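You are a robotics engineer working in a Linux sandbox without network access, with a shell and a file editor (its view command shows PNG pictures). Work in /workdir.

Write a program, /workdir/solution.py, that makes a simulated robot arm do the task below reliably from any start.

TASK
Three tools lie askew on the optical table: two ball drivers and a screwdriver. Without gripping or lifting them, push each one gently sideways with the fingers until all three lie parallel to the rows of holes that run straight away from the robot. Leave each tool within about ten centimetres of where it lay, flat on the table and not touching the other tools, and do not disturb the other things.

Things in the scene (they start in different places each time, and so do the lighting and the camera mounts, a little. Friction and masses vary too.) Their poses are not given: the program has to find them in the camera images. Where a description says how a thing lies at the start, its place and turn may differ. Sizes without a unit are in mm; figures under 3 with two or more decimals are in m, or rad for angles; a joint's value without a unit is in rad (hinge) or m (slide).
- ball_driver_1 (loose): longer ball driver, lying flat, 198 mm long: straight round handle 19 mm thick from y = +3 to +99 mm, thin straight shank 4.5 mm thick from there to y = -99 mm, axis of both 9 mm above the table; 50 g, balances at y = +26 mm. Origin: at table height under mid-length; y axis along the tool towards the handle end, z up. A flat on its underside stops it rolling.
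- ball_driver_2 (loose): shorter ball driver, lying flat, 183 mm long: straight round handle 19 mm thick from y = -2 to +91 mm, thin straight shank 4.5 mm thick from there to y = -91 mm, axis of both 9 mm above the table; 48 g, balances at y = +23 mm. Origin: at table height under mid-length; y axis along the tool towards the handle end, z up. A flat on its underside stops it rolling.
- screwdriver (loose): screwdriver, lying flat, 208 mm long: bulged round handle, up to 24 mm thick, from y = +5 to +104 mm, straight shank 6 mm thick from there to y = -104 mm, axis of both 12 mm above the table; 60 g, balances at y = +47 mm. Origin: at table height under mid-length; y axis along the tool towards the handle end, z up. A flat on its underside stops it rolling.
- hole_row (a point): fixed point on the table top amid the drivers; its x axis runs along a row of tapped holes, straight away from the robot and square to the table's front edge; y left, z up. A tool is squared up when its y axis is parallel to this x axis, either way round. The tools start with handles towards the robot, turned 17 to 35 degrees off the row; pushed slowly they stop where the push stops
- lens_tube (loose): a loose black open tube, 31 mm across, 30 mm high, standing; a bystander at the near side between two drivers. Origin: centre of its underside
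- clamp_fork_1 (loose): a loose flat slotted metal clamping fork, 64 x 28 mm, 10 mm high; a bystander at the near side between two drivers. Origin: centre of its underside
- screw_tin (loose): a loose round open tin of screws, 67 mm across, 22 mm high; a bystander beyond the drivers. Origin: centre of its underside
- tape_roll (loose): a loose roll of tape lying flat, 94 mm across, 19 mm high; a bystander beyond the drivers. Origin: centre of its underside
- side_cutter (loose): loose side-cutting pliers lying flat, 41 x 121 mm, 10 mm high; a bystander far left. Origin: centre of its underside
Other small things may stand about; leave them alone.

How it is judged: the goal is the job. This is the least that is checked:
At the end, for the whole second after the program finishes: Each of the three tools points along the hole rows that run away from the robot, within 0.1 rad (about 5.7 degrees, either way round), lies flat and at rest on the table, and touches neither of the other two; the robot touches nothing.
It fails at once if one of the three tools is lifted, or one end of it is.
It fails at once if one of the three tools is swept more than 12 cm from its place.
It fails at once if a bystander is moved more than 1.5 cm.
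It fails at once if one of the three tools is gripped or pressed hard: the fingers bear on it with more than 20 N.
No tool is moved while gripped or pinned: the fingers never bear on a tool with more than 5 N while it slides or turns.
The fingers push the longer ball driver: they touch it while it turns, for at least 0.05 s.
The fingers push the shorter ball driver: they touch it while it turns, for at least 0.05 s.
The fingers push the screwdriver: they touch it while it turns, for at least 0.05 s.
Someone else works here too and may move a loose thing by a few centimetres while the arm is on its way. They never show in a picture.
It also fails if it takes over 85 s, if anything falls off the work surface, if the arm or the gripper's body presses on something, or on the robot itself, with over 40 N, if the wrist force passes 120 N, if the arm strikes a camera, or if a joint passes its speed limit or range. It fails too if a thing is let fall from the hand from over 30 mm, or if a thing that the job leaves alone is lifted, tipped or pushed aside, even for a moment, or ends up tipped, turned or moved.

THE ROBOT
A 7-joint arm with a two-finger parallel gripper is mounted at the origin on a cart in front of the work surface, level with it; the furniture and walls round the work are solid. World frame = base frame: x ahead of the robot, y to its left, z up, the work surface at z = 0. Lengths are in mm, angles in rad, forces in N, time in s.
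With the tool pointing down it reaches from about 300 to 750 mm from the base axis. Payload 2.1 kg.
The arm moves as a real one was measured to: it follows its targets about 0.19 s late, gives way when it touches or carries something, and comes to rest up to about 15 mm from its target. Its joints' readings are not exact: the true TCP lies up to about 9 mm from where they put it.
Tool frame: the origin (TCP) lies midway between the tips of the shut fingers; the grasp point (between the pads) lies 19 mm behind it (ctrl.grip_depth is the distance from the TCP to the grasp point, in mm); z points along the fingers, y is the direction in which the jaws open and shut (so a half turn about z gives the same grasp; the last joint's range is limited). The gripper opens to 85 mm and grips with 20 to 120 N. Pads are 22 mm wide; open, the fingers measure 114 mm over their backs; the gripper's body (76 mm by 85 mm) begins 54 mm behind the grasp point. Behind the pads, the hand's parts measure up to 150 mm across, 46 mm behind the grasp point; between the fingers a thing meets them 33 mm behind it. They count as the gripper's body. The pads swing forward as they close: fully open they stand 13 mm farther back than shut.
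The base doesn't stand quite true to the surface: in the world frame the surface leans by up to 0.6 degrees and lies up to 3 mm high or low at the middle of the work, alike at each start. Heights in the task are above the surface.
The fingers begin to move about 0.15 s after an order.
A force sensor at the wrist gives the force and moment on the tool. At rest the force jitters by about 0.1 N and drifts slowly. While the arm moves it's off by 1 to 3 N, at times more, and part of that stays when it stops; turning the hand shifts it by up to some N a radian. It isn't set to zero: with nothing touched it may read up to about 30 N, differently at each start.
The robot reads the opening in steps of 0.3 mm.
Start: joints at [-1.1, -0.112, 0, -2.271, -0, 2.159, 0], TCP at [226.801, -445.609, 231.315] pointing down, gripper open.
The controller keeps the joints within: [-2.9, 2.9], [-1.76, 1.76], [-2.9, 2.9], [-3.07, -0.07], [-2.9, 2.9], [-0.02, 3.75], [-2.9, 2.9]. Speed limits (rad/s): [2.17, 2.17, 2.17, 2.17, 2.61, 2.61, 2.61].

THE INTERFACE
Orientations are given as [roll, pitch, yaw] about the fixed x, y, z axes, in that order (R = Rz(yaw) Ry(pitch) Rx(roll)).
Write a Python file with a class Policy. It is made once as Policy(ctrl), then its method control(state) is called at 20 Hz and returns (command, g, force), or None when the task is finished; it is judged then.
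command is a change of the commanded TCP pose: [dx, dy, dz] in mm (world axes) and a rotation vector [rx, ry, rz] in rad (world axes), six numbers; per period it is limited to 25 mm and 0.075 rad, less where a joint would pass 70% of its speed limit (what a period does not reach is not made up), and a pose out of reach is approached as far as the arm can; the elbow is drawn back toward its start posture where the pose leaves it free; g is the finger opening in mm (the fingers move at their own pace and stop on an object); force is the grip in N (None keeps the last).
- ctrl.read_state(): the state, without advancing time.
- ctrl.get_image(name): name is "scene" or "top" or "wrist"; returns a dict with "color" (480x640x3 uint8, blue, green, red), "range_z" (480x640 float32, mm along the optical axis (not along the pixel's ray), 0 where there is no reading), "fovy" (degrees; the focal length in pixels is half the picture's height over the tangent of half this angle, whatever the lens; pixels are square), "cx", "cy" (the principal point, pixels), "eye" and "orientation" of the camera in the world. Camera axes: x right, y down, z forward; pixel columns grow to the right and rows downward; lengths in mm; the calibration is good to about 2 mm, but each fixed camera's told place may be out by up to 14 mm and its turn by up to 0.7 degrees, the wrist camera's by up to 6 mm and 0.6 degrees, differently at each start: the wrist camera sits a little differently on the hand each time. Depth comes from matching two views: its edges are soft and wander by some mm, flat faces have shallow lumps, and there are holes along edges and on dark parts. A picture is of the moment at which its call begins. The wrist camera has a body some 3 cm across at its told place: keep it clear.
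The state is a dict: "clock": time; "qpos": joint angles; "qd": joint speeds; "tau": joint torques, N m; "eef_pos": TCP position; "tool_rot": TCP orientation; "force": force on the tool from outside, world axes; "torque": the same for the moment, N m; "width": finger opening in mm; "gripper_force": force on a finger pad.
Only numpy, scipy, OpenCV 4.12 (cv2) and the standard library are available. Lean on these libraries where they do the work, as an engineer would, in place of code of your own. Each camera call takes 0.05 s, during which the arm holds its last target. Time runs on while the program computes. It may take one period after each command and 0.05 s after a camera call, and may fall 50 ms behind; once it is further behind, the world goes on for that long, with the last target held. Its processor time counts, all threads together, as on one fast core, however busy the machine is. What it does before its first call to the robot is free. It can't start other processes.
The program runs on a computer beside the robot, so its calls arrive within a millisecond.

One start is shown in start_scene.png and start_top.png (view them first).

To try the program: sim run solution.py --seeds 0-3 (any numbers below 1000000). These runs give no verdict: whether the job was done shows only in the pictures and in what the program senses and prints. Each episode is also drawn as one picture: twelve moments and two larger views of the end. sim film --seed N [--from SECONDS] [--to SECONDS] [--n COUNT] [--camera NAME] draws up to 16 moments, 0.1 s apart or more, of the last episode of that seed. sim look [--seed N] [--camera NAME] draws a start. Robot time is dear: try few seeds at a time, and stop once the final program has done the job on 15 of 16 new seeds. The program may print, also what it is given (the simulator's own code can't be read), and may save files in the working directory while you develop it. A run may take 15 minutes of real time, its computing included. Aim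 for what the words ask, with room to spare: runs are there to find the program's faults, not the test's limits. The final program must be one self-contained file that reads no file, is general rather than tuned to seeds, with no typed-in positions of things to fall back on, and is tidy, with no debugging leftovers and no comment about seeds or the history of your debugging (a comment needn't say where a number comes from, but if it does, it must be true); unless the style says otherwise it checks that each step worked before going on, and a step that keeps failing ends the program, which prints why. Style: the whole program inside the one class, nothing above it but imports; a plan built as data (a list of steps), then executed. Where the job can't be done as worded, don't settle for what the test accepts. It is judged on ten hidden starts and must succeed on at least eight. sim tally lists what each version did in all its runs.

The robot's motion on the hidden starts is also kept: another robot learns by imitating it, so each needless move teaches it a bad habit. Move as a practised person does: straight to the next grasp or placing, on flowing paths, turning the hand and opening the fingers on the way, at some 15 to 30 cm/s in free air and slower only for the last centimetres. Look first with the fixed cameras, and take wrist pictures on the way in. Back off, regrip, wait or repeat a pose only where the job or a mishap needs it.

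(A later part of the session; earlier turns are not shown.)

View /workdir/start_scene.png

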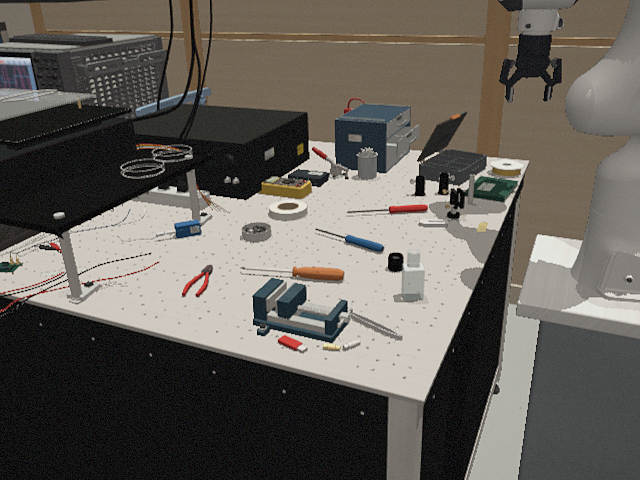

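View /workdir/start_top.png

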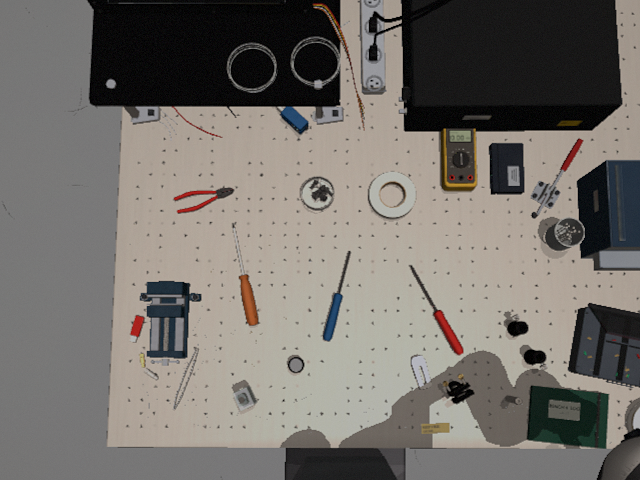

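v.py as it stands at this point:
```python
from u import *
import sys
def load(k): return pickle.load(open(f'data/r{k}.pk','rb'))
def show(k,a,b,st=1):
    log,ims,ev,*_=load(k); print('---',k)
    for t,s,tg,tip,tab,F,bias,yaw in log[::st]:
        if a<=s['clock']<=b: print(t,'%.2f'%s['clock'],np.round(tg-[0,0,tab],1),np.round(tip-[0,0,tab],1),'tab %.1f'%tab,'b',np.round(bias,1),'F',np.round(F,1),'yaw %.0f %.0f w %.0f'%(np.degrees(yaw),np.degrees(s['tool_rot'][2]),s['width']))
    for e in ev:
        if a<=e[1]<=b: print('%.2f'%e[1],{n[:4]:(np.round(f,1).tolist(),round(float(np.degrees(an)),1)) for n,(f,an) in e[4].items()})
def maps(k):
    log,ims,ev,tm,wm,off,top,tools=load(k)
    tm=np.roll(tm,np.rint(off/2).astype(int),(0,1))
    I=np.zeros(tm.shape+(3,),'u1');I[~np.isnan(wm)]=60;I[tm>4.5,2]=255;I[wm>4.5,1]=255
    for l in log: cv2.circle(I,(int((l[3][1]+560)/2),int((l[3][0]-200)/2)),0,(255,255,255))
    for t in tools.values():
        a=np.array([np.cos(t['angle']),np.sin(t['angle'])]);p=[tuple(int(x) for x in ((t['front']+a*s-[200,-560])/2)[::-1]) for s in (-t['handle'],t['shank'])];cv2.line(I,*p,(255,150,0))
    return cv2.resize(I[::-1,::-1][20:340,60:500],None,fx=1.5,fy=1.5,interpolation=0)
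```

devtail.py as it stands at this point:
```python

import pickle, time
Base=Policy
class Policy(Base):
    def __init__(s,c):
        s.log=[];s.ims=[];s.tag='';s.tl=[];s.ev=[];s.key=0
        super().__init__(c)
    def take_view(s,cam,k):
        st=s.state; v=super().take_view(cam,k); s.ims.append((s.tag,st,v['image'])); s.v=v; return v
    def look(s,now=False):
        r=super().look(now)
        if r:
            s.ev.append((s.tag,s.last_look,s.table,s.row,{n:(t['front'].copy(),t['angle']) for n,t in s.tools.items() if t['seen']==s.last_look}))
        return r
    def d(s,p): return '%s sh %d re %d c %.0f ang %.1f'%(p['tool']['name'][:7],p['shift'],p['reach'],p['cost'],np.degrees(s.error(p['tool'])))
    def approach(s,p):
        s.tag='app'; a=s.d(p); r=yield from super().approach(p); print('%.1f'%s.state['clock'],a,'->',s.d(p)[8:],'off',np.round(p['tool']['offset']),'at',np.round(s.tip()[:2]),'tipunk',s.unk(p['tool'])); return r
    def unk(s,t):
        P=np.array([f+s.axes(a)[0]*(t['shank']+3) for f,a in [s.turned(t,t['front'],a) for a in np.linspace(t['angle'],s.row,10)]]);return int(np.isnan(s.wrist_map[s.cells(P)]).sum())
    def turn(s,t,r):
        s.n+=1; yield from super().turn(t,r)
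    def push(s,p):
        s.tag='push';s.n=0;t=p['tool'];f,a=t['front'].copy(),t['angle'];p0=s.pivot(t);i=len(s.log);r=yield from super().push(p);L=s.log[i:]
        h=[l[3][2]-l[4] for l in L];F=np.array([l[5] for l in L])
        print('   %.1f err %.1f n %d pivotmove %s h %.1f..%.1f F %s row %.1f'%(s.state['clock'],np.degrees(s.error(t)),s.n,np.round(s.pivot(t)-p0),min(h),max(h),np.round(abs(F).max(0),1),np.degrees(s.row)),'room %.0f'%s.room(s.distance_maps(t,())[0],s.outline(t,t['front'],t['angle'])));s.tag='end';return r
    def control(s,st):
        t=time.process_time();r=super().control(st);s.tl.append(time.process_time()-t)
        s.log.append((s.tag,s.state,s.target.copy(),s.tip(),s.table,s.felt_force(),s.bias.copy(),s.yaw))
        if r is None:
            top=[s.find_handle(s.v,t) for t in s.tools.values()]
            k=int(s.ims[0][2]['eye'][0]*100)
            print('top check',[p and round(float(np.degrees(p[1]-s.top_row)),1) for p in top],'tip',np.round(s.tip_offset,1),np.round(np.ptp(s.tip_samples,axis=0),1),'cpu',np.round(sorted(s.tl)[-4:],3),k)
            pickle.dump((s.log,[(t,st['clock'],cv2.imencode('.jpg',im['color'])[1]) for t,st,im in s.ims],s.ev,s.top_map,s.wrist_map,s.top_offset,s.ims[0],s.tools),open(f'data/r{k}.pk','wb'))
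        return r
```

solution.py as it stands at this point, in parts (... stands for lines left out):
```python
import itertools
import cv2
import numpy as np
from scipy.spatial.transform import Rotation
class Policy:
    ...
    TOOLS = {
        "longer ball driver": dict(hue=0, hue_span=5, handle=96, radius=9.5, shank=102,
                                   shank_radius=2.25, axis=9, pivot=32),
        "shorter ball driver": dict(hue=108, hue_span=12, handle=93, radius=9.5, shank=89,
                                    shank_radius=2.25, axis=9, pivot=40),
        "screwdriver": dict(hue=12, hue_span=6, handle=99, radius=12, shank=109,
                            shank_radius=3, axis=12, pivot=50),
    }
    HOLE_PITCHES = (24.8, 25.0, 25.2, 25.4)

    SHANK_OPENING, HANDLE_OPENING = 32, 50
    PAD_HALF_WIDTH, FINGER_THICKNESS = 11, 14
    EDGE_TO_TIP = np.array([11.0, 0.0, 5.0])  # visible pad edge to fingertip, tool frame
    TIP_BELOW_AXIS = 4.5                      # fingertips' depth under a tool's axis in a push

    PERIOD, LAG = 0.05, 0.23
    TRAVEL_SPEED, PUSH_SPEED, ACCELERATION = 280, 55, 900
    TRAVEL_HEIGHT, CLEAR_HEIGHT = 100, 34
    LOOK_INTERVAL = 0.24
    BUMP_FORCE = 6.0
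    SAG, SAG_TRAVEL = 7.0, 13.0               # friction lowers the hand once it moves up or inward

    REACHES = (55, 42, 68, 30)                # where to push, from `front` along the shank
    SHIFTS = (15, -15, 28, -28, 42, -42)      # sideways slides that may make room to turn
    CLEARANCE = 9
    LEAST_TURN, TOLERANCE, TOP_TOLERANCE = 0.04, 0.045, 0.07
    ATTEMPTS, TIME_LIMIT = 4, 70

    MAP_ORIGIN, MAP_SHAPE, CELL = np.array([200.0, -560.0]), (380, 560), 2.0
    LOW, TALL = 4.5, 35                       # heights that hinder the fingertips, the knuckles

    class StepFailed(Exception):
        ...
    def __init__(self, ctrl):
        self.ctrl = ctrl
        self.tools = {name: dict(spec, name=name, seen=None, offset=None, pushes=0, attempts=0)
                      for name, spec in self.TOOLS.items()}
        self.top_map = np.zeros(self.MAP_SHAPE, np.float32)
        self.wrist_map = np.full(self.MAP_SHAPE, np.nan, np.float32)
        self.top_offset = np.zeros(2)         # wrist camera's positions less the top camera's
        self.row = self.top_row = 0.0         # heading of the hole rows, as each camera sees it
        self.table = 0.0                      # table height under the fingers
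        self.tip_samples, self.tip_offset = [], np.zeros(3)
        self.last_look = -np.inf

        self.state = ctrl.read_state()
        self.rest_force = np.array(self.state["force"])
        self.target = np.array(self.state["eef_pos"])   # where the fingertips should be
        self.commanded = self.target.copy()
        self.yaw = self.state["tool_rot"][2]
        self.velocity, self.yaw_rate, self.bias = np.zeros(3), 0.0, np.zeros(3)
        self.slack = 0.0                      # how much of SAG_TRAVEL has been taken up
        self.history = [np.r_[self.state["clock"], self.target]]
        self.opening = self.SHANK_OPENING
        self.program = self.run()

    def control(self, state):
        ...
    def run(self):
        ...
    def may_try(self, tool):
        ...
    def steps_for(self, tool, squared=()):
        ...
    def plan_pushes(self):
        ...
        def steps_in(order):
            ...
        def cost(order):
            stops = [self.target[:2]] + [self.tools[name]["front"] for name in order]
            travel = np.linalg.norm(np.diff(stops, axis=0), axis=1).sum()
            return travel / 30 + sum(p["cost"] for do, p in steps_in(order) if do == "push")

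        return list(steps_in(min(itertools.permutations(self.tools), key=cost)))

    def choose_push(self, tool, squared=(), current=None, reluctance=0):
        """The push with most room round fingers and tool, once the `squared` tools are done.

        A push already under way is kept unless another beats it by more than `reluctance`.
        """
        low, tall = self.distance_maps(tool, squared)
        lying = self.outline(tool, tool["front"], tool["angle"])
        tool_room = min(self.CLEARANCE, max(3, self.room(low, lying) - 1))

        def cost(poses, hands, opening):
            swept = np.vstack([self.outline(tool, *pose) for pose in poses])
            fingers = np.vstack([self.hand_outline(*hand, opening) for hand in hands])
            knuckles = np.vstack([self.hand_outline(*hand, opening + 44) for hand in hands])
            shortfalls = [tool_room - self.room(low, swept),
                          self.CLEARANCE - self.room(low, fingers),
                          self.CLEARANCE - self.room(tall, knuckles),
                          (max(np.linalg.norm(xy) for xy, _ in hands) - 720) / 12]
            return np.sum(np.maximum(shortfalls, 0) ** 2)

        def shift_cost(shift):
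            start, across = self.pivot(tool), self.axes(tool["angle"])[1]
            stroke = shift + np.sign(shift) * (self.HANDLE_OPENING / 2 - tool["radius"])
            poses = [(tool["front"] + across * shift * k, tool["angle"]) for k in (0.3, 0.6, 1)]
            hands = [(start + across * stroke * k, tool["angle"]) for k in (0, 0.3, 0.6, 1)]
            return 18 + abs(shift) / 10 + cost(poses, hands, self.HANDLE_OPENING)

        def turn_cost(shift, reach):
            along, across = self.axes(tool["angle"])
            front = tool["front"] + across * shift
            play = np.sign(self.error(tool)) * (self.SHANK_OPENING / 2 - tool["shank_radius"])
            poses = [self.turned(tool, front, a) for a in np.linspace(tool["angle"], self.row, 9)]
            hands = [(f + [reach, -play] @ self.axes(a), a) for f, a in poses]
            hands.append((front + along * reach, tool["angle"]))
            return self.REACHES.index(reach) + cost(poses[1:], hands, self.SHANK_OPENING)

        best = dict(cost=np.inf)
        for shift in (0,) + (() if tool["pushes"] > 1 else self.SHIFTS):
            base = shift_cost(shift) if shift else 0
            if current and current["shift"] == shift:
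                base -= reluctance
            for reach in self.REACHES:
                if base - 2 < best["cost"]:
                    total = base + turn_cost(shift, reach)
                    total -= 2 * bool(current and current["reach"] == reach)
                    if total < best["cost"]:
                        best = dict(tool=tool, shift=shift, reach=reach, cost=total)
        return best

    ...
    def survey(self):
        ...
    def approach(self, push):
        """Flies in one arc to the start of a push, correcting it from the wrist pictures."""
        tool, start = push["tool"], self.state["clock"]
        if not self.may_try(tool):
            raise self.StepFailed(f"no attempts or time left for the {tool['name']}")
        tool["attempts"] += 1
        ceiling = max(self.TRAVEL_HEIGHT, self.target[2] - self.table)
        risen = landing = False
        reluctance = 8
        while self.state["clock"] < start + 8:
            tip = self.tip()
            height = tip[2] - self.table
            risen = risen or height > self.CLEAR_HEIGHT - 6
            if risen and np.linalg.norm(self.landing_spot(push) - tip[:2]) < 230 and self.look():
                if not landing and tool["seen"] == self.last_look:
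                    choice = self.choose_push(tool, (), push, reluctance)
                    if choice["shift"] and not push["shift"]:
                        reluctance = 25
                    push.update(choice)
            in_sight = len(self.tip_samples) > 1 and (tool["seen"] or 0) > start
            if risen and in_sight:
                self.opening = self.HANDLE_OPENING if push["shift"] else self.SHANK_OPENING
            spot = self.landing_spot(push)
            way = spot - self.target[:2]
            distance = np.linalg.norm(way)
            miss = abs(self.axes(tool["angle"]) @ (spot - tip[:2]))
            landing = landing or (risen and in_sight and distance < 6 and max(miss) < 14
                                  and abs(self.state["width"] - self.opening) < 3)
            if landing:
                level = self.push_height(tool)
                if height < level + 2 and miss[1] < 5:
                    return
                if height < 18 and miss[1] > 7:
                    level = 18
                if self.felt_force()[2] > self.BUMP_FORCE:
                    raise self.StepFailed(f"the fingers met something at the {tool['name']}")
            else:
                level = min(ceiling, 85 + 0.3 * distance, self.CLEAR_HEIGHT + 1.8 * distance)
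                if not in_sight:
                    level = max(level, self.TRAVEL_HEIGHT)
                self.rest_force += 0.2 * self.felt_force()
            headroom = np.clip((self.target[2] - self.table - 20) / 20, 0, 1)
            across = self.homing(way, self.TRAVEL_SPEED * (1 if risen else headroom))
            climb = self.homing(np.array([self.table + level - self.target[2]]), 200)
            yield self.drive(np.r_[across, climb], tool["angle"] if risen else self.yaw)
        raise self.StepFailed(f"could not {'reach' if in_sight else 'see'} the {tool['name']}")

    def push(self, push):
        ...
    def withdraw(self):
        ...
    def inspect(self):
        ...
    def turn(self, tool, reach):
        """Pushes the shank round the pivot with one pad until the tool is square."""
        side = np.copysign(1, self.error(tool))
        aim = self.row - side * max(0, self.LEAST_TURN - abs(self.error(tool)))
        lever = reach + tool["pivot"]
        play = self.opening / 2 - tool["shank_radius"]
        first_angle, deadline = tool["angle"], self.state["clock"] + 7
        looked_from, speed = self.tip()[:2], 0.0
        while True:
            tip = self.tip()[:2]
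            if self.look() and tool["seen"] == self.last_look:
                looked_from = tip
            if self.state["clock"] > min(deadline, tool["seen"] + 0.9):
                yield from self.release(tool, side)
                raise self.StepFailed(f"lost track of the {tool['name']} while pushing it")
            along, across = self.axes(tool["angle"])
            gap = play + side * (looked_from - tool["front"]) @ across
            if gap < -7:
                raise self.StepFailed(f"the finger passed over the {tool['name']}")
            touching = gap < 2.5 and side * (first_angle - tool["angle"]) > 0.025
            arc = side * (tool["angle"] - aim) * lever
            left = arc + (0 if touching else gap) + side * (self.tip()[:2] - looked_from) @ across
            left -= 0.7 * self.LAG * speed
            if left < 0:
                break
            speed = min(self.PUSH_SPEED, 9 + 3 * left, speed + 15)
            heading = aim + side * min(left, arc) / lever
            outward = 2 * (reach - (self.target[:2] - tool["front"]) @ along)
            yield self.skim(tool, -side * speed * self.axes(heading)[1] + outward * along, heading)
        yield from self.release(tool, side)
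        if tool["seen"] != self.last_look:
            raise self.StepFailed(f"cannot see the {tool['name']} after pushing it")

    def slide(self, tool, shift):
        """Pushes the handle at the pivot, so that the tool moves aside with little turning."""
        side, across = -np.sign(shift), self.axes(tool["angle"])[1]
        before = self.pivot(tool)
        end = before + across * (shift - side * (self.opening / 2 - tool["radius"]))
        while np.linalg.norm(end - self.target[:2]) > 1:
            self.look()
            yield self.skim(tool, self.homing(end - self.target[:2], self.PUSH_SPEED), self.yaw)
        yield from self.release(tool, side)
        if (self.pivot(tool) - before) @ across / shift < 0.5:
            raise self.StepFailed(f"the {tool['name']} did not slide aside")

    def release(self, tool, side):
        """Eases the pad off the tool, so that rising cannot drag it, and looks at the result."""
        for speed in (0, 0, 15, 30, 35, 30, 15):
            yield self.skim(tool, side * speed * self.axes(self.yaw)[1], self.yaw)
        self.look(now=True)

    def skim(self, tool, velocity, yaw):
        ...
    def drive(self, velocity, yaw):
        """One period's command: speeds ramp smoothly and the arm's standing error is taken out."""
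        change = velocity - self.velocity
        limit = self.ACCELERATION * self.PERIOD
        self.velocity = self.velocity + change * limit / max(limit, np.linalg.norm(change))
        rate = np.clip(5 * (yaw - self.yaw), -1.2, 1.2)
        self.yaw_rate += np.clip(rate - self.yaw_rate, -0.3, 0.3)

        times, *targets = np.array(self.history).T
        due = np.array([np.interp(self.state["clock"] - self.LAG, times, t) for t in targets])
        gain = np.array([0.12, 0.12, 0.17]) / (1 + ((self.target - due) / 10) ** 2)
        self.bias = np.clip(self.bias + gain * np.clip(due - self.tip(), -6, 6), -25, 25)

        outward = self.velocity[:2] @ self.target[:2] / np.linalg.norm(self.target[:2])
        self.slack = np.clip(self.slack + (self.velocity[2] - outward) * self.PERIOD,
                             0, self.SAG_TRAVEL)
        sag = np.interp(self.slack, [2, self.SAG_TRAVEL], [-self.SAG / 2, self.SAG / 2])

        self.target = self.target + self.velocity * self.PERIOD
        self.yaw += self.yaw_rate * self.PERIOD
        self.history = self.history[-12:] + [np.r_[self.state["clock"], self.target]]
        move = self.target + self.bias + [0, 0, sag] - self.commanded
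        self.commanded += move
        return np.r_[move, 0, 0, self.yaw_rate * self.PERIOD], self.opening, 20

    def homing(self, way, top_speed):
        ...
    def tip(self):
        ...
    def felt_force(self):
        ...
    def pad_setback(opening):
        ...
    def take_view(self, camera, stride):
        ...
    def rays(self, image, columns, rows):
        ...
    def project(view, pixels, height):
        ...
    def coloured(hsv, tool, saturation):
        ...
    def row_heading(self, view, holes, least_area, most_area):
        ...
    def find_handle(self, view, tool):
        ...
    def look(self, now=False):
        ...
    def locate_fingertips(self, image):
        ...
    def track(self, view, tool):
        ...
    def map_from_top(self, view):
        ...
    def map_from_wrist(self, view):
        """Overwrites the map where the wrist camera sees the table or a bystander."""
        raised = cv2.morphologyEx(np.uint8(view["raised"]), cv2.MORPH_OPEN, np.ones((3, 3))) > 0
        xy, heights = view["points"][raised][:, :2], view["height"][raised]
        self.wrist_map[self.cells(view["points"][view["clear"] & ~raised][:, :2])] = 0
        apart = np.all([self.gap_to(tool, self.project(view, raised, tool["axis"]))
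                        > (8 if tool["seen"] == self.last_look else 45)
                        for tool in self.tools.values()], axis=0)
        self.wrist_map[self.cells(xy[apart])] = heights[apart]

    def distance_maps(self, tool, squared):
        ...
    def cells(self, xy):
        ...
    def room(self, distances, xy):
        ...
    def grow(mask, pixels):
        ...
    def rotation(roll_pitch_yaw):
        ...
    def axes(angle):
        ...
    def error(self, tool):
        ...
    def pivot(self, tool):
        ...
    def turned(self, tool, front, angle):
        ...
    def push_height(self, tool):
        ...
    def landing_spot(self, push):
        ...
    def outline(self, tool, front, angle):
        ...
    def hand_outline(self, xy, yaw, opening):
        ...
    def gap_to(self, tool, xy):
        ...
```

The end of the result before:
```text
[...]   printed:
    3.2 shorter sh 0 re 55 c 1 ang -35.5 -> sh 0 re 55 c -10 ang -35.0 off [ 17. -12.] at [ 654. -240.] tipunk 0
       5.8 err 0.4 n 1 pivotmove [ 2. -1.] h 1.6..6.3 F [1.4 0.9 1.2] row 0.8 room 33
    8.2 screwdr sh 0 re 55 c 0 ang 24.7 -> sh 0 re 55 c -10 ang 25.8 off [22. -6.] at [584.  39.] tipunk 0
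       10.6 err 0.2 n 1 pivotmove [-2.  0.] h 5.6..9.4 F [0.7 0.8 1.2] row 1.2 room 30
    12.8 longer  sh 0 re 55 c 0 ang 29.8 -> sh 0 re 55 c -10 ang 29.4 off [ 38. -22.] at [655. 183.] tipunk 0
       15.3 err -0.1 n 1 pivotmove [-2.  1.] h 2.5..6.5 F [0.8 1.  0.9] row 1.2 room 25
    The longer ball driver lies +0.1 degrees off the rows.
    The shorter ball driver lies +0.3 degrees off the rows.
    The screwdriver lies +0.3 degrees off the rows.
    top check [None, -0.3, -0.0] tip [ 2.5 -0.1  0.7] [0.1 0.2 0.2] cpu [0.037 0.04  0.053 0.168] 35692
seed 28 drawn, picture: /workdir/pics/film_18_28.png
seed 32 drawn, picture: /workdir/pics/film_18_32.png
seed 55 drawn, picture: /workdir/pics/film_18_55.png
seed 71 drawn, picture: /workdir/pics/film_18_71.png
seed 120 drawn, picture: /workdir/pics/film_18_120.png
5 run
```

```bash
cd /workdir; python3 - <<'E'
s=open('solution.py').read()
def rep(a,b):
    global s
    assert s.count(a)==1,(a,s.count(a)); s=s.replace(a,b)
a=s.index('    def slide(');b=s.index('    def release(')
s=s[:a]+'''    def slide(self, tool, shift):
        """Pushes the handle at the pivot, so that the tool moves aside with little turning.

        The hand hides the tool here; the next approach sees whether it now has room to turn.
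        """
        side, across = -np.sign(shift), self.axes(tool["angle"])[1]
        end = self.pivot(tool) + across * (shift - side * (self.opening / 2 - tool["radius"]))
        while np.linalg.norm(end - self.target[:2]) > 1:
            velocity = self.homing(end - self.target[:2], 0.8 * self.PUSH_SPEED)
            yield self.skim(tool, velocity, self.yaw)
        tool["front"] = tool["front"] + across * shift
        yield from self.release(tool, side)

'''+s[b:]
rep('''so that rising cannot drag it, and looks at the result."""''','''so that rising cannot drag it."""''')
rep('''self.axes(self.yaw)[1], self.yaw)
        self.look(now=True)
''','''self.axes(self.yaw)[1], self.yaw)
''')
rep('''        yield from self.release(tool, side)
        if tool["seen"] !=''','''        yield from self.release(tool, side)
        self.look(now=True)
        if tool["seen"] !=''')
rep('current["shift"] == shift:','bool(current["shift"]) == bool(shift):')
rep("A push already under way is kept unless another beats it by more than `reluctance`.","The `current` kind of push, slide or turn, is kept unless the other wins by `reluctance`.")
rep('''            if landing:
                level''','''            if landing:
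                if push["cost"] > self.BLOCKED_COST:
                    raise self.StepFailed(f"there is no room to push the {tool['name']}")
                level''')
rep('''    CLEARANCE = 9
''','''    CLEARANCE = 9                             # a push costs the square of what it lacks of this
    BLOCKED_COST = 170
''')
rep('''        self.ctrl = ctrl
''','''        self.ctrl = ctrl
''')
open('solution.py','w').write(s)
s=open('devtail.py').read()
s=s.replace("        if r:\n","""        if r and s.tag=='push':
            t=s.cur;m=s.v['raised'];a,b=s.axes(t['angle'])@(s.project(s.v,m,t['axis'])-t['front']).T;H=s.v['height'][m]
            q=[(a>lo)&(a<hi)&(abs(b)<1.5) for lo,hi in((10,40),(-45,-30))]
            if all(x.any() for x in q): s.hs.append([np.median(H[x]) for x in q])
        if r:
""").replace("s.n=0;t=p['tool'];","s.n=0;s.hs=[];s.cur=t=p['tool'];").replace("'room %.0f'","'lift',s.hs and np.round((np.array(s.hs)-s.hs[-1]).max(0),1),'room %.0f'")
open('devtail.py','w').write(s)
E
cat solution.py devtail.py > dev.py; sim run dev.py --seeds 129,21,26,103,135
```

```text
seed 129: ran (26.39 s, 0.24 s of it while the program computed)
  peaks (forces smoothed over 0.04 s; joint_speed as a share of its limit): {'wrist_N': 1.81, 'joint_speed': 0.56}
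  printed:
    3.2 screwdr sh 0 re 55 c 0 ang 30.4 -> sh 0 re 55 c -10 ang 31.1 off [14. -5.] at [ 639. -213.] tipunk 0
       5.9 err 0.1 n 1 pivotmove [-3. -1.] h 5.3..9.9 F [0.9 0.8 1.4] row 0.6 lift [0.  0.3] room 33
    8.3 longer  sh 28 re 55 c 21 ang 32.0 -> sh 15 re 55 c 10 ang 32.1 off [16. -2.] at [593. -38.] tipunk 3
       9.5 err 32.1 n 0 pivotmove [-8. 13.] h 4.2..5.5 F [0.8 0.8 0.8] row 1.0 lift [] room 47
    12.6 longer  sh 0 re 55 c 0 ang 32.1 -> sh 15 re 55 c -8 ang 32.7 off [16. -2.] at [588. -31.] tipunk 0
       13.8 err 32.7 n 0 pivotmove [-8. 13.] h 4.4..5.8 F [0.6 1.1 1.1] row 0.8 lift [] room 43
    15.7 longer  sh 0 re 55 c 0 ang 32.7 -> sh 0 re 55 c -10 ang 33.9 off [16. -2.] at [652.  25.] tipunk 0
       18.5 err 0.5 n 1 pivotmove [-1.  0.] h 2.0..6.9 F [0.6 0.8 1.8] row 0.6 lift [0.  0.3] room 18
    21.5 shorter sh 0 re 55 c 0 ang -33.3 -> sh 0 re 55 c -10 ang -32.9 off [15. -5.] at [622. 157.] tipunk 0
       24.2 err -0.9 n 1 pivotmove [ 3. -0.] h 3.5..6.2 F [1.4 0.9 1.1] row 0.6 lift [0.1 0.1] room 51
    The longer ball driver lies +1.2 degrees off the rows.
    The shorter ball driver lies -1.4 degrees off the rows.
    The screwdriver lies +0.1 degrees off the rows.
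    top check [0.3, None, -0.6] tip [2.9 2.  2. ] [0.2 0.3 0.4] cpu [0.036 0.037 0.053 0.237] 38442
seed 21: ran (17.33 s, 0.13 s of it while the program computed)
  peaks (forces smoothed over 0.04 s; joint_speed as a share of its limit): {'wrist_N': 1.9, 'joint_speed': 0.53}
  printed:
    3.1 longer  sh 0 re 55 c 0 ang 17.6 -> sh 0 re 55 c -10 ang 17.6 off [ -9. -20.] at [ 650. -236.] tipunk 1
       5.2 err -1.2 n 1 pivotmove [-1.  1.] h 2.3..6.9 F [1.2 0.8 1. ] row 1.0 lift [0.1 0.1] room 36
    7.9 screwdr sh 0 re 55 c 0 ang 26.1 -> sh 0 re 55 c -10 ang 27.5 off [ -4. -15.] at [590.  71.] tipunk 0
       10.3 err -0.0 n 1 pivotmove [-3.  1.] h 5.7..9.9 F [0.8 1.1 0.7] row 1.2 lift [0. 0.] room 65
    12.5 shorter sh 0 re 42 c 2 ang -30.7 -> sh 0 re 42 c -9 ang -29.6 off [ -5. -14.] at [664. 194.] tipunk 0
       15.2 err -0.6 n 1 pivotmove [ 0. -1.] h 2.9..6.8 F [0.8 1.1 0.9] row 0.8 lift [0.2 0.1] room 18
    The longer ball driver lies -0.9 degrees off the rows.
    The shorter ball driver lies -0.7 degrees off the rows.
    The screwdriver lies +0.2 degrees off the rows.
    top check [-1.0, None, -0.3] tip [-1.7 -0.8 -1.9] [0.2 0.5 0.6] cpu [0.032 0.036 0.066 0.19 ] 39346
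seed 26: ran (20.17 s, 0.12 s of it while the program computed)
  peaks (forces smoothed over 0.04 s; joint_speed as a share of its limit): {'wrist_N': 1.81, 'joint_speed': 0.3}
  printed:
    2.8 shorter sh 0 re 55 c 0 ang -31.4 -> sh 0 re 55 c -10 ang -31.1 off [ 25. -19.] at [ 563. -294.] tipunk 0
       5.2 err -0.3 n 1 pivotmove [2. 2.] h 2.3..7.7 F [0.7 1.  0.9] row 0.4 lift [0.1 0.1] room 59
    7.6 longer  sh 0 re 55 c 0 ang 31.9 -> sh 0 re 55 c -10 ang 33.0 off [ 25. -11.] at [594.  -2.] tipunk 1
       10.1 err 0.5 n 1 pivotmove [-2. -0.] h 2.1..6.9 F [0.8 1.3 1.2] row 0.6 lift [0.1 0.1] room 61
    12.7 screwdr sh 0 re 55 c 0 ang 24.3 -> sh 15 re 55 c -8 ang 24.9 off [30. -6.] at [526. 124.] tipunk 0
       13.9 err 24.9 n 0 pivotmove [-6. 14.] h 7.8..9.1 F [0.5 1.3 1.1] row 0.6 lift [] room 40
    15.6 screwdr sh 0 re 55 c 0 ang 24.9 -> sh 0 re 55 c -10 ang 25.5 off [30. -6.] at [628. 182.] tipunk 0
       18.1 err 0.4 n 1 pivotmove [-3. -2.] h 4.5..8.8 F [0.7 1.1 1.6] row 0.4 lift [0.  0.1] room 34
    The longer ball driver lies +0.1 degrees off the rows.
    The shorter ball driver lies -0.1 degrees off the rows.
    The screwdriver lies -0.1 degrees off the rows.
    top check [0.3, -0.6, None] tip [ 4.9  0.7 -1.6] [0.2 0.2 0.4] cpu [0.04  0.046 0.046 0.166] 36644
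seed 103: ran (23.33 s, 0.18 s of it while the program computed)
  peaks (forces smoothed over 0.04 s; joint_speed as a share of its limit): {'wrist_N': 1.93, 'joint_speed': 0.5}; upsets: ['ball_driver_1 was moved 18 mm at 1.3 s']
  printed:
    3.1 longer  sh 0 re 55 c 0 ang 22.6 -> sh 0 re 55 c -10 ang 22.7 off [  1. -43.] at [ 629. -212.] tipunk 2
       5.3 err -0.6 n 1 pivotmove [1. 0.] h 2.5..6.7 F [1.1 0.6 1.5] row 0.8 lift [0.3 0.2] room 48
    8.0 screwdr sh 0 re 55 c 0 ang 39.6 -> sh 0 re 55 c -10 ang 40.2 off [  5. -22.] at [575.  78.] tipunk 0
       11.1 err 0.1 n 1 pivotmove [ 1. -0.] h 5.5..9.7 F [0.8 1.1 1.3] row 0.8 lift [0.  0.1] room 55
    14.3 shorter sh 0 re 55 c 0 ang -37.0 -> sh -42 re 55 c 19 ang -36.6 off [ 10. -27.] at [573. 163.] tipunk 0
       16.1 err -36.6 n 0 pivotmove [-25. -34.] h 3.2..5.5 F [0.8 0.9 0.9] row 0.8 lift [] room 28
    18.0 shorter sh 0 re 55 c 0 ang -36.6 -> sh 0 re 55 c -10 ang -37.7 off [ 10. -27.] at [618.  70.] tipunk 0
       21.1 err 0.1 n 1 pivotmove [-1.  2.] h 2.6..6.8 F [0.9 0.9 1.4] row 0.8 lift [0. 0.] room 97
    The longer ball driver lies -0.4 degrees off the rows.
    The shorter ball driver lies +0.1 degrees off the rows.
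    The screwdriver lies +0.2 degrees off the rows.
    top check [-0.7, None, 0.0] tip [ 3.3 -3.4  1. ] [0.2 0.2 0.7] cpu [0.04  0.041 0.043 0.182] 37847
seed 135: ran (16.69 s, 0.14 s of it while the program computed)
  peaks (forces smoothed over 0.04 s; joint_speed as a share of its limit): {'wrist_N': 2.0, 'joint_speed': 0.44}
  printed:
    3.3 shorter sh 0 re 55 c 0 ang -15.0 -> sh 0 re 55 c -10 ang -14.5 off [14. -2.] at [ 659. -155.] tipunk 0
       5.1 err 0.1 n 1 pivotmove [1. 0.] h 0.8..5.1 F [1.4 1.4 0.6] row 0.8 lift [0.2 0.1] room 22
    8.2 longer  sh 15 re 55 c 20 ang 19.7 -> sh 0 re 55 c 1 ang 20.0 off [16.  3.] at [521. -38.] tipunk 0
       9.7 err 0.8 n 1 pivotmove [-3. -0.] h 3.1..6.2 F [0.8 1.  1. ] row 1.0 lift [0. 0.] room 46
    12.2 screwdr sh 0 re 55 c 0 ang 21.6 -> sh 0 re 55 c -10 ang 22.4 off [22.  6.] at [553. 219.] tipunk 0
       14.5 err -0.6 n 1 pivotmove [-2. -0.] h 4.1..9.9 F [0.8 1.  0.7] row 1.2 lift [0.  0.3] room 44
    The longer ball driver lies +0.3 degrees off the rows.
    The shorter ball driver lies -0.1 degrees off the rows.
    The screwdriver lies -0.5 degrees off the rows.
    top check [0.2, 0.2, None] tip [2.4 1.7 6. ] [0.2 0.3 0.4] cpu [0.034 0.038 0.051 0.206] 37036
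seed 21 drawn, picture: /workdir/pics/film_23_21.png
seed 26 drawn, picture: /workdir/pics/film_23_26.png
seed 103 drawn, picture: /workdir/pics/film_23_103.png
seed 129 drawn, picture: /workdir/pics/film_23_129.png
seed 135 drawn, picture: /workdir/pics/film_23_135.png
5 run
```

```bash
cd /workdir; python3 -c "
from v import *
M=[maps(k) for k in (38442,36644,37847,37036)]
log=load(39346)[0];T=np.array([l[1]['clock'] for l in log]);P=np.array([l[1]['eef_pos'] for l in log]);v=np.linalg.norm(np.diff(P,axis=0),axis=1)/np.diff(T)
I=np.full((330,1320,3),255,'u1');cv2.polylines(I,[np.int32(np.c_[T[1:]*80,325-v])],0,(0,0,255));cv2.polylines(I,[np.int32(np.c_[T*80,325-P[:,2]])],0,(255,0,0))
cv2.imwrite('m.png',np.vstack([np.hstack(M[:2]),np.hstack(M[2:]),I]));show(36644,10,12.7,4);show(37036,2.9,5.1,2)"
```

View /workdir/m.png

```text
--- 36644
app 10.12 [620.1 -53.    6.7] [624.1 -58.5   3.3] tab 9.1 b [-8.2  3.3  9.5] F [-0.2 -0.8 -0.1] yaw 2 3 w 32
app 10.32 [620.2 -50.   36.4] [624.3 -53.5   6.5] tab 9.1 b [-10.2   3.8   9.7] F [ 0.2 -0.3 -1. ] yaw 2 3 w 32
app 10.57 [622.3 -18.5  74.6] [625.1 -48.8  41.2] tab 9.2 b [-12.3   3.8   9.6] F [-0.2 -0.7  0.5] yaw 3 2 w 32
app 10.82 [626.   36.2  94.7] [625.8 -15.2  87.9] tab 9.3 b [-14.2   4.    9. ] F [-0.  -0.9  0.3] yaw 14 4 w 32
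app 11.07 [627.8  90.9  99. ] [622.9  49.9 106.7] tab 9.2 b [-14.1   3.9   6. ] F [ 0.5  0.1 -1.5] yaw 21 13 w 32
app 11.32 [606.3 128.3 101.1] [615.8 103.4 108.9] tab 9.1 b [-12.    3.7   2. ] F [ 0.1 -1.   0. ] yaw 24 20 w 45
app 11.57 [568.  135.6 100.7] [600.6 138.5 105.5] tab 8.8 b [-11.6   2.7  -1.7] F [0.4 0.6 0.9] yaw 25 24 w 50
app 11.82 [541.  126.2  82.1] [566.3 141.2  97.7] tab 8.2 b [-11.8   0.4  -1.6] F [0.3 0.3 0.9] yaw 25 25 w 50
app 12.07 [537.2 125.5  45.2] [537.1 131.6  79.7] tab 7.6 b [-11.8  -2.2  -1.5] F [-1.  -0.4 -0. ] yaw 25 25 w 50
app 12.32 [537.7 126.7  17.7] [525.5 125.3  44.5] tab 7.4 b [-9.1 -3.3 -1.9] F [-1.1 -0.6 -0.5] yaw 25 24 w 50
app 12.57 [537.8 127.3  10.1] [524.6 123.4  15.6] tab 7.2 b [-6.3 -2.1 -2.6] F [ 0.  -1.5 -0.6] yaw 25 24 w 50
10.07 {'long': ([561.3, -48.2], 1.1)}
10.52 {'long': ([564.3, -48.4], 0.7)}
10.77 {'long': ([563.8, -49.1], 0.9)}
11.02 {'long': ([566.5, -48.6], 0.8), 'scre': ([581.8, 144.3], 25.3)}
11.27 {'long': ([566.6, -47.3], 0.7), 'scre': ([581.1, 144.7], 25.4)}
11.52 {'scre': ([582.2, 145.5], 25.3)}
11.77 {'scre': ([581.5, 146.2], 25.3)}
12.02 {'scre': ([583.0, 148.2], 25.3)}
12.27 {'scre': ([583.0, 149.0], 25.5)}
12.52 {}
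--- 37036
app 2.99 [ 661.1 -154.    12.2] [ 654.7 -153.7   35.4] tab 0.8 b [ 5.5 -2.7  6.4] F [ 0.1 -0.4 -0. ] yaw -14 -14 w 32
app 3.14 [ 660.8 -153.5    8.1] [ 656.5 -155.1   16. ] tab 1.1 b [ 6.6 -2.5  6.7] F [-0.3 -0.8 -1.1] yaw -14 -14 w 32
app 3.24 [ 660.6 -153.2    6.3] [ 657.9 -155.3    8. ] tab 1.1 b [ 7.4 -2.2  7.6] F [-0.5 -0.8 -0.1] yaw -14 -14 w 32
push 3.39 [ 661.4 -151.1    5.4] [ 660.1 -155.4    3.4] tab 1.3 b [ 7.6 -1.7  9. ] F [-0.5 -0.4 -0.2] yaw -14 -14 w 32
push 3.49 [ 662.7 -146.3    5. ] [ 661.5 -155.2    3.5] tab 1.3 b [ 7.5 -1.3 10. ] F [-0.5 -0.7 -0.3] yaw -14 -13 w 32
push 3.64 [ 663.8 -140.8    4.7] [ 664.  -153.2    4.8] tab 1.4 b [ 7.  -0.8 10.2] F [-1.4 -0.4 -0.1] yaw -14 -13 w 32
push 3.74 [ 664.9 -135.5    4.6] [ 665.3 -149.9    5.1] tab 1.4 b [ 6.4 -0.2 10.2] F [-0.2 -0.6 -0.2] yaw -14 -13 w 32
push 3.89 [ 666.  -130.1    4.6] [ 666.7 -143.     4.9] tab 1.4 b [ 5.8  0.3 10.1] F [-0.3 -0.4 -0.1] yaw -12 -13 w 32
push 3.99 [ 666.8 -125.     4.5] [ 667.6 -138.1    4.7] tab 1.4 b [ 5.2  0.8 10.1] F [-0.1 -0.5 -0.1] yaw -10 -13 w 32
push 4.14 [ 667.1 -121.4    4.5] [ 669.2 -130.4    4.7] tab 1.4 b [ 4.5  1.1 10. ] F [-0.4 -0.1 -0.4] yaw -8 -12 w 32
push 4.24 [ 667.3 -118.7    4.5] [ 670.1 -125.8    4.7] tab 1.4 b [ 3.7  1.3 10. ] F [-0.2 -0.8 -0.1] yaw -6 -11 w 32
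push 4.39 [ 666.9 -117.3    4.5] [ 671.  -121.3    4.7] tab 1.4 b [2.8 1.4 9.9] F [-0.7 -0.7 -0. ] yaw -3 -8 w 32
push 4.49 [ 666.6 -116.1    4.5] [ 671.3 -119.7    4.7] tab 1.4 b [1.8 1.6 9.9] F [-0.4 -0.3 -0.5] yaw -2 -7 w 32
push 4.64 [ 666.  -115.     4.5] [ 670.7 -118.5    3.9] tab 1.4 b [ 0.9  2.  10. ] F [-0.6  0.1 -0.3] yaw -1 -4 w 32
push 4.74 [ 665.8 -114.5    4.5] [ 670.2 -117.9    3. ] tab 1.4 b [ 0.   2.4 10.5] F [-0.2 -0.6 -0.1] yaw -0 -3 w 32
push 4.84 [ 665.8 -115.3    4.5] [ 669.8 -116.9    2.1] tab 1.4 b [-0.9  2.8 11.2] F [-0.4 -0.8 -0.3] yaw -0 -2 w 32
push 4.94 [ 665.8 -118.5    4.5] [ 669.4 -115.7    1.3] tab 1.4 b [-1.7  3.1 12.3] F [-0.4 -0.8  0.1] yaw -0 -2 w 32
push 5.04 [ 665.8 -120.8    4.5] [ 669.1 -115.1    0.8] tab 1.4 b [-2.5  3.2 13.5] F [-0.5 -0.3  0.2] yaw -0 -1 w 32
3.04 {'shor': ([607.1, -139.8], -13.8)}
3.29 {'shor': ([608.4, -139.9], -13.7)}
3.54 {'shor': ([606.3, -139.5], -13.7)}
3.79 {'shor': ([607.5, -139.8], -13.7)}
4.04 {'shor': ([608.0, -138.1], -11.2)}
4.29 {'shor': ([609.3, -133.2], -3.5)}
4.54 {'shor': ([608.4, -131.3], -0.9)}
5.09 {'shor': ([610.9, -129.7], 0.9)}
```

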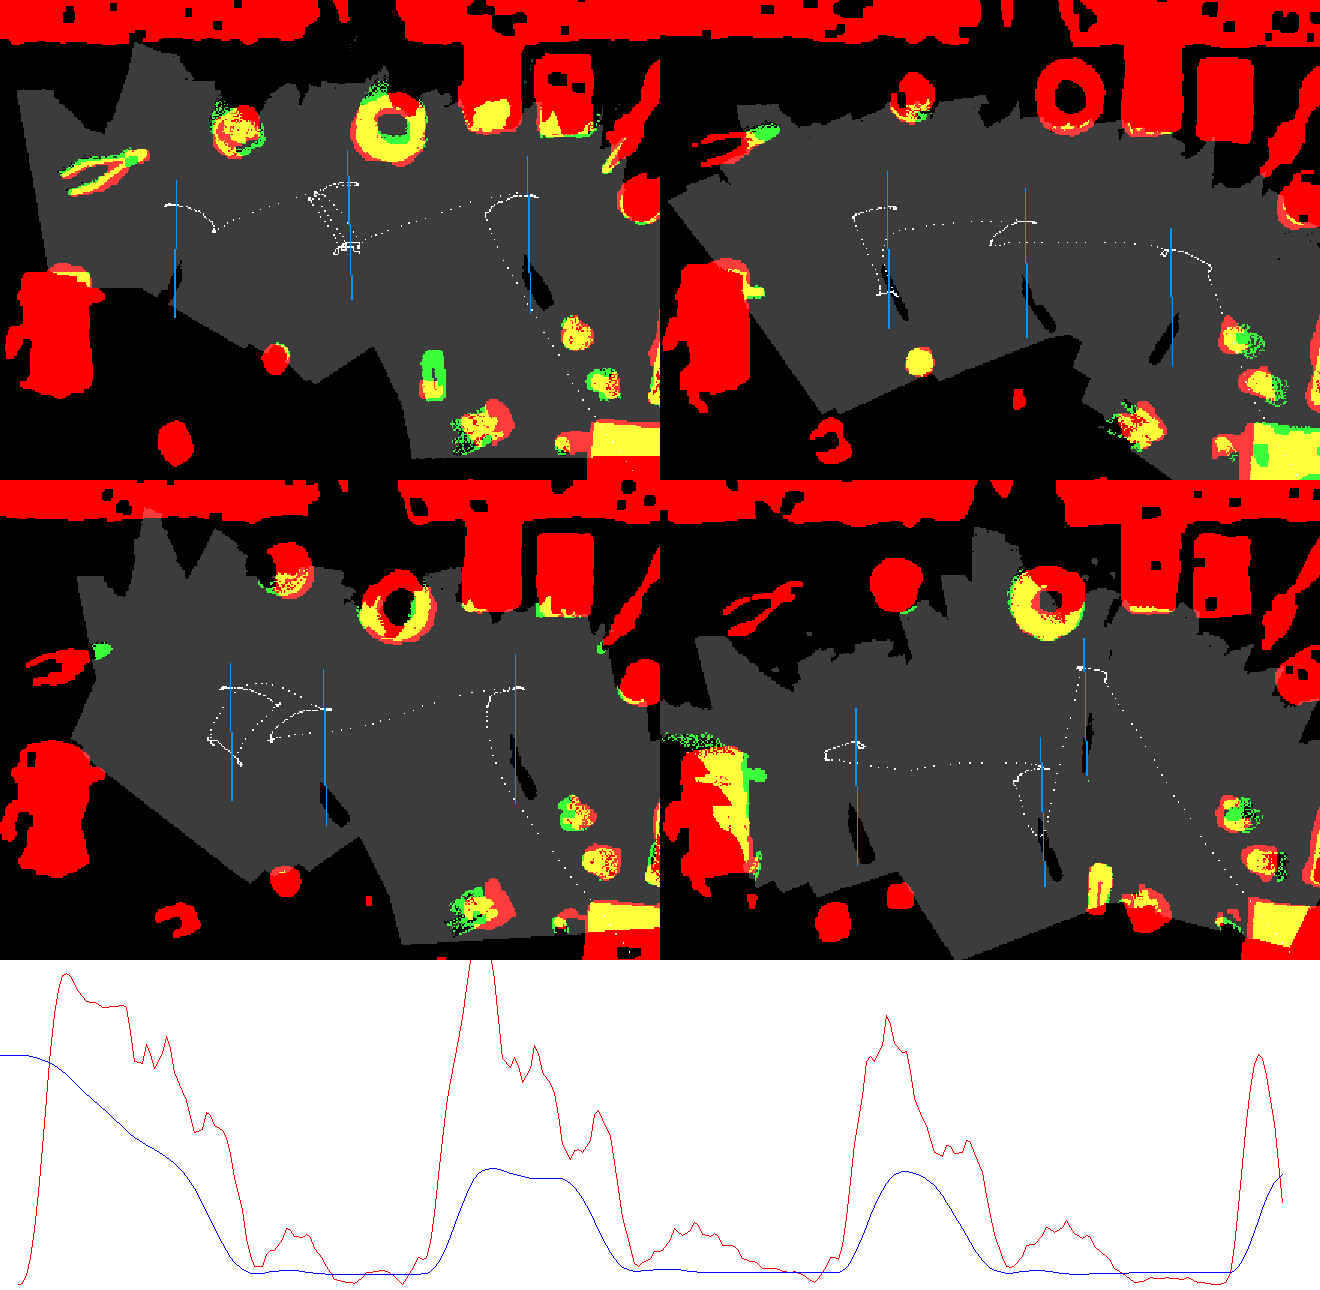

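```bash
cd /workdir; python3 - <<'E'
s=open('solution.py').read()
def rep(a,b):
    global s
    assert s.count(a)==1,(a,s.count(a)); s=s.replace(a,b)
rep('''        apart = np.all([self.gap_to(tool, self.project(view, raised, tool["axis"]))
                        > (8 if tool["seen"] == self.last_look else 45)
                        for tool in self.tools.values()], axis=0)
''','''        blobs = cv2.connectedComponents(np.uint8(view["raised"]))[1][raised]
        apart = np.ones(len(xy), bool)
        for tool in self.tools.values():
            gap = self.gap_to(tool, self.project(view, raised, tool["axis"]))
            fringe = np.where(np.isin(blobs, blobs[gap < 2]), 28, 9)   # depth blurs a tool's edges
            apart &= gap > (fringe if tool["seen"] == self.last_look else 50)
''')
rep('''            return 18 + abs(shift) / 10''','''            return self.SLIDE_COST + abs(shift) / 10''')
rep("    BLOCKED_COST = 170\n","    SLIDE_COST, CHANGE_COST, BLOCKED_COST = 21, 9, 170\n")
rep('''            return self.REACHES.index(reach) + cost(poses[1:], hands, self.SHANK_OPENING)''',
'''            return self.REACHES.index(reach) + cost(poses[1:], hands, self.SHANK_OPENING, shift)''')
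rep("def cost(poses, hands, opening):","def cost(poses, hands, opening, after_slide=False):")
rep('''            return np.sum(np.maximum(shortfalls, 0) ** 2)''','''            tight = np.clip(max(shortfalls[:2]) + 10, 0, 10) / 2   # a slide should leave room to spare
            return np.sum(np.maximum(shortfalls, 0) ** 2) + (tight if after_slide else 0)''')
rep("current=None, reluctance=0","current=None")
rep("is kept unless the other wins by `reluctance`.","is kept unless the other clearly wins.")
rep("base -= reluctance","base -= self.CHANGE_COST")
rep('''        risen = landing = False
        reluctance = 8
''','''        risen = chosen = landing = False
''')
rep('''                    choice = self.choose_push(tool, (), push, reluctance)
                    if choice["shift"] and not push["shift"]:
                        reluctance = 25
                    push.update(choice)
''','''                    push.update(self.choose_push(tool, current=push if chosen else None))
                    chosen = True
''')
rep('''        change = velocity - self.velocity
''','''        velocity = velocity * self.TRAVEL_SPEED / max(self.TRAVEL_SPEED, np.linalg.norm(velocity))
        change = velocity - self.velocity
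''')
rep("= 280, 55, 900","= 265, 55, 900")
open('solution.py','w').write(s)
E
cat solution.py devtail.py > dev.py; sim run dev.py --seeds 129,26,103 | grep -v "lies"
```

```text
seed 129: ran (22.67 s, 0.23 s of it while the program computed)
  peaks (forces smoothed over 0.04 s; joint_speed as a share of its limit): {'wrist_N': 1.7, 'joint_speed': 0.55}
  printed:
    3.3 screwdr sh 0 re 55 c 0 ang 30.4 -> sh 0 re 55 c -11 ang 30.7 off [13. -5.] at [ 639. -212.] tipunk 0
       6.0 err 0.3 n 1 pivotmove [-2. -0.] h 5.4..9.9 F [1.1 0.7 1.3] row 0.8 lift [0.2 0.1] room 34
    8.5 longer  sh 28 re 55 c 25 ang 31.7 -> sh 28 re 55 c 13 ang 32.4 off [16. -2.] at [594. -38.] tipunk 2
       10.0 err 32.4 n 0 pivotmove [-15.  23.] h 1.8..6.8 F [0.9 1.1 0.8] row 0.8 lift [] room 41
    11.9 longer  sh 0 re 55 c 0 ang 32.4 -> sh 0 re 55 c -11 ang 33.1 off [16. -2.] at [653.  25.] tipunk 0
       14.6 err 0.1 n 1 pivotmove [-3.  0.] h 1.8..6.8 F [1.1 1.1 1.5] row 0.6 lift [0.2 0.2] room 20
    17.7 shorter sh 0 re 55 c 0 ang -33.3 -> sh 0 re 55 c -11 ang -33.1 off [15. -5.] at [621. 156.] tipunk 0
       20.5 err -0.4 n 1 pivotmove [2. 0.] h 3.3..6.1 F [1.  1.7 0.7] row 0.8 lift [0.2 0. ] room 48
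    top check [0.2, None, -0.4] tip [2.9 2.2 2. ] [0.2 0.1 0.8] cpu [0.042 0.051 0.068 0.229] 38442
seed 26: ran (17.32 s, 0.12 s of it while the program computed)
  peaks (forces smoothed over 0.04 s; joint_speed as a share of its limit): {'wrist_N': 1.66, 'joint_speed': 0.26}
  printed:
    2.9 shorter sh 0 re 55 c 0 ang -31.4 -> sh 0 re 55 c -11 ang -31.4 off [ 24. -18.] at [ 563. -294.] tipunk 0
       5.3 err -0.1 n 1 pivotmove [3. 1.] h 3.0..7.5 F [1.  1.5 1.1] row 0.4 lift [0.2 0.1] room 59
    7.7 longer  sh 0 re 55 c 0 ang 31.9 -> sh 0 re 55 c -11 ang 33.0 off [ 26. -10.] at [594.  -1.] tipunk 0
       10.3 err 0.7 n 1 pivotmove [-3. -1.] h 2.2..7.0 F [0.5 1.1 1. ] row 0.6 lift [0.  0.2] room 59
    12.6 screwdr sh 0 re 55 c 0 ang 25.1 -> sh 0 re 55 c -11 ang 25.0 off [29. -8.] at [625. 170.] tipunk 0
       15.2 err 0.2 n 1 pivotmove [-2. -2.] h 5.4..9.4 F [0.8 1.  1.4] row 0.6 lift [0.2 0.1] room 33
    top check [0.4, -0.5, None] tip [ 4.8  0.8 -2.1] [0.2 0.5 0.4] cpu [0.039 0.045 0.056 0.175] 36644
seed 103: ran (23.47 s, 0.17 s of it while the program computed)
  peaks (forces smoothed over 0.04 s; joint_speed as a share of its limit): {'wrist_N': 1.7, 'joint_speed': 0.5}; upsets: ['ball_driver_1 was moved 18 mm at 1.3 s']
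  printed:
    3.2 longer  sh 0 re 55 c 0 ang 22.6 -> sh 0 re 55 c -11 ang 22.8 off [  1. -43.] at [ 628. -213.] tipunk 1
       5.5 err -0.4 n 1 pivotmove [1. 0.] h 2.3..6.9 F [0.8 0.6 1. ] row 0.8 lift [0.1 0.2] room 46
    8.2 screwdr sh 0 re 55 c 0 ang 39.6 -> sh 0 re 55 c -11 ang 40.3 off [  5. -21.] at [575.  78.] tipunk 0
       11.3 err 0.2 n 1 pivotmove [-0. -0.] h 5.6..10.0 F [1.2 0.7 1.3] row 0.8 lift [0.3 0.4] room 53
    14.5 shorter sh 0 re 55 c 0 ang -37.0 -> sh -42 re 55 c 55 ang -36.8 off [ 12. -29.] at [575. 162.] tipunk 0
       16.3 err -36.8 n 0 pivotmove [-25. -34.] h 3.3..5.7 F [0.8 0.9 0.9] row 0.8 lift [] room 28
    18.1 shorter sh 0 re 55 c 0 ang -36.8 -> sh 0 re 55 c -11 ang -37.6 off [ 12. -29.] at [618.  70.] tipunk 0
       21.3 err 0.3 n 1 pivotmove [-2.  2.] h 2.6..7.3 F [0.8 1.  1.3] row 0.8 lift [0.  0.1] room 97
    top check [-0.7, None, 0.0] tip [ 3.2 -3.5  0.7] [0.1 0.2 0.3] cpu [0.039 0.04  0.055 0.17 ] 37847
seed 26 drawn, picture: /workdir/pics/film_26_26.png
seed 103 drawn, picture: /workdir/pics/film_26_103.png
seed 129 drawn, picture: /workdir/pics/film_26_129.png
3 run
```

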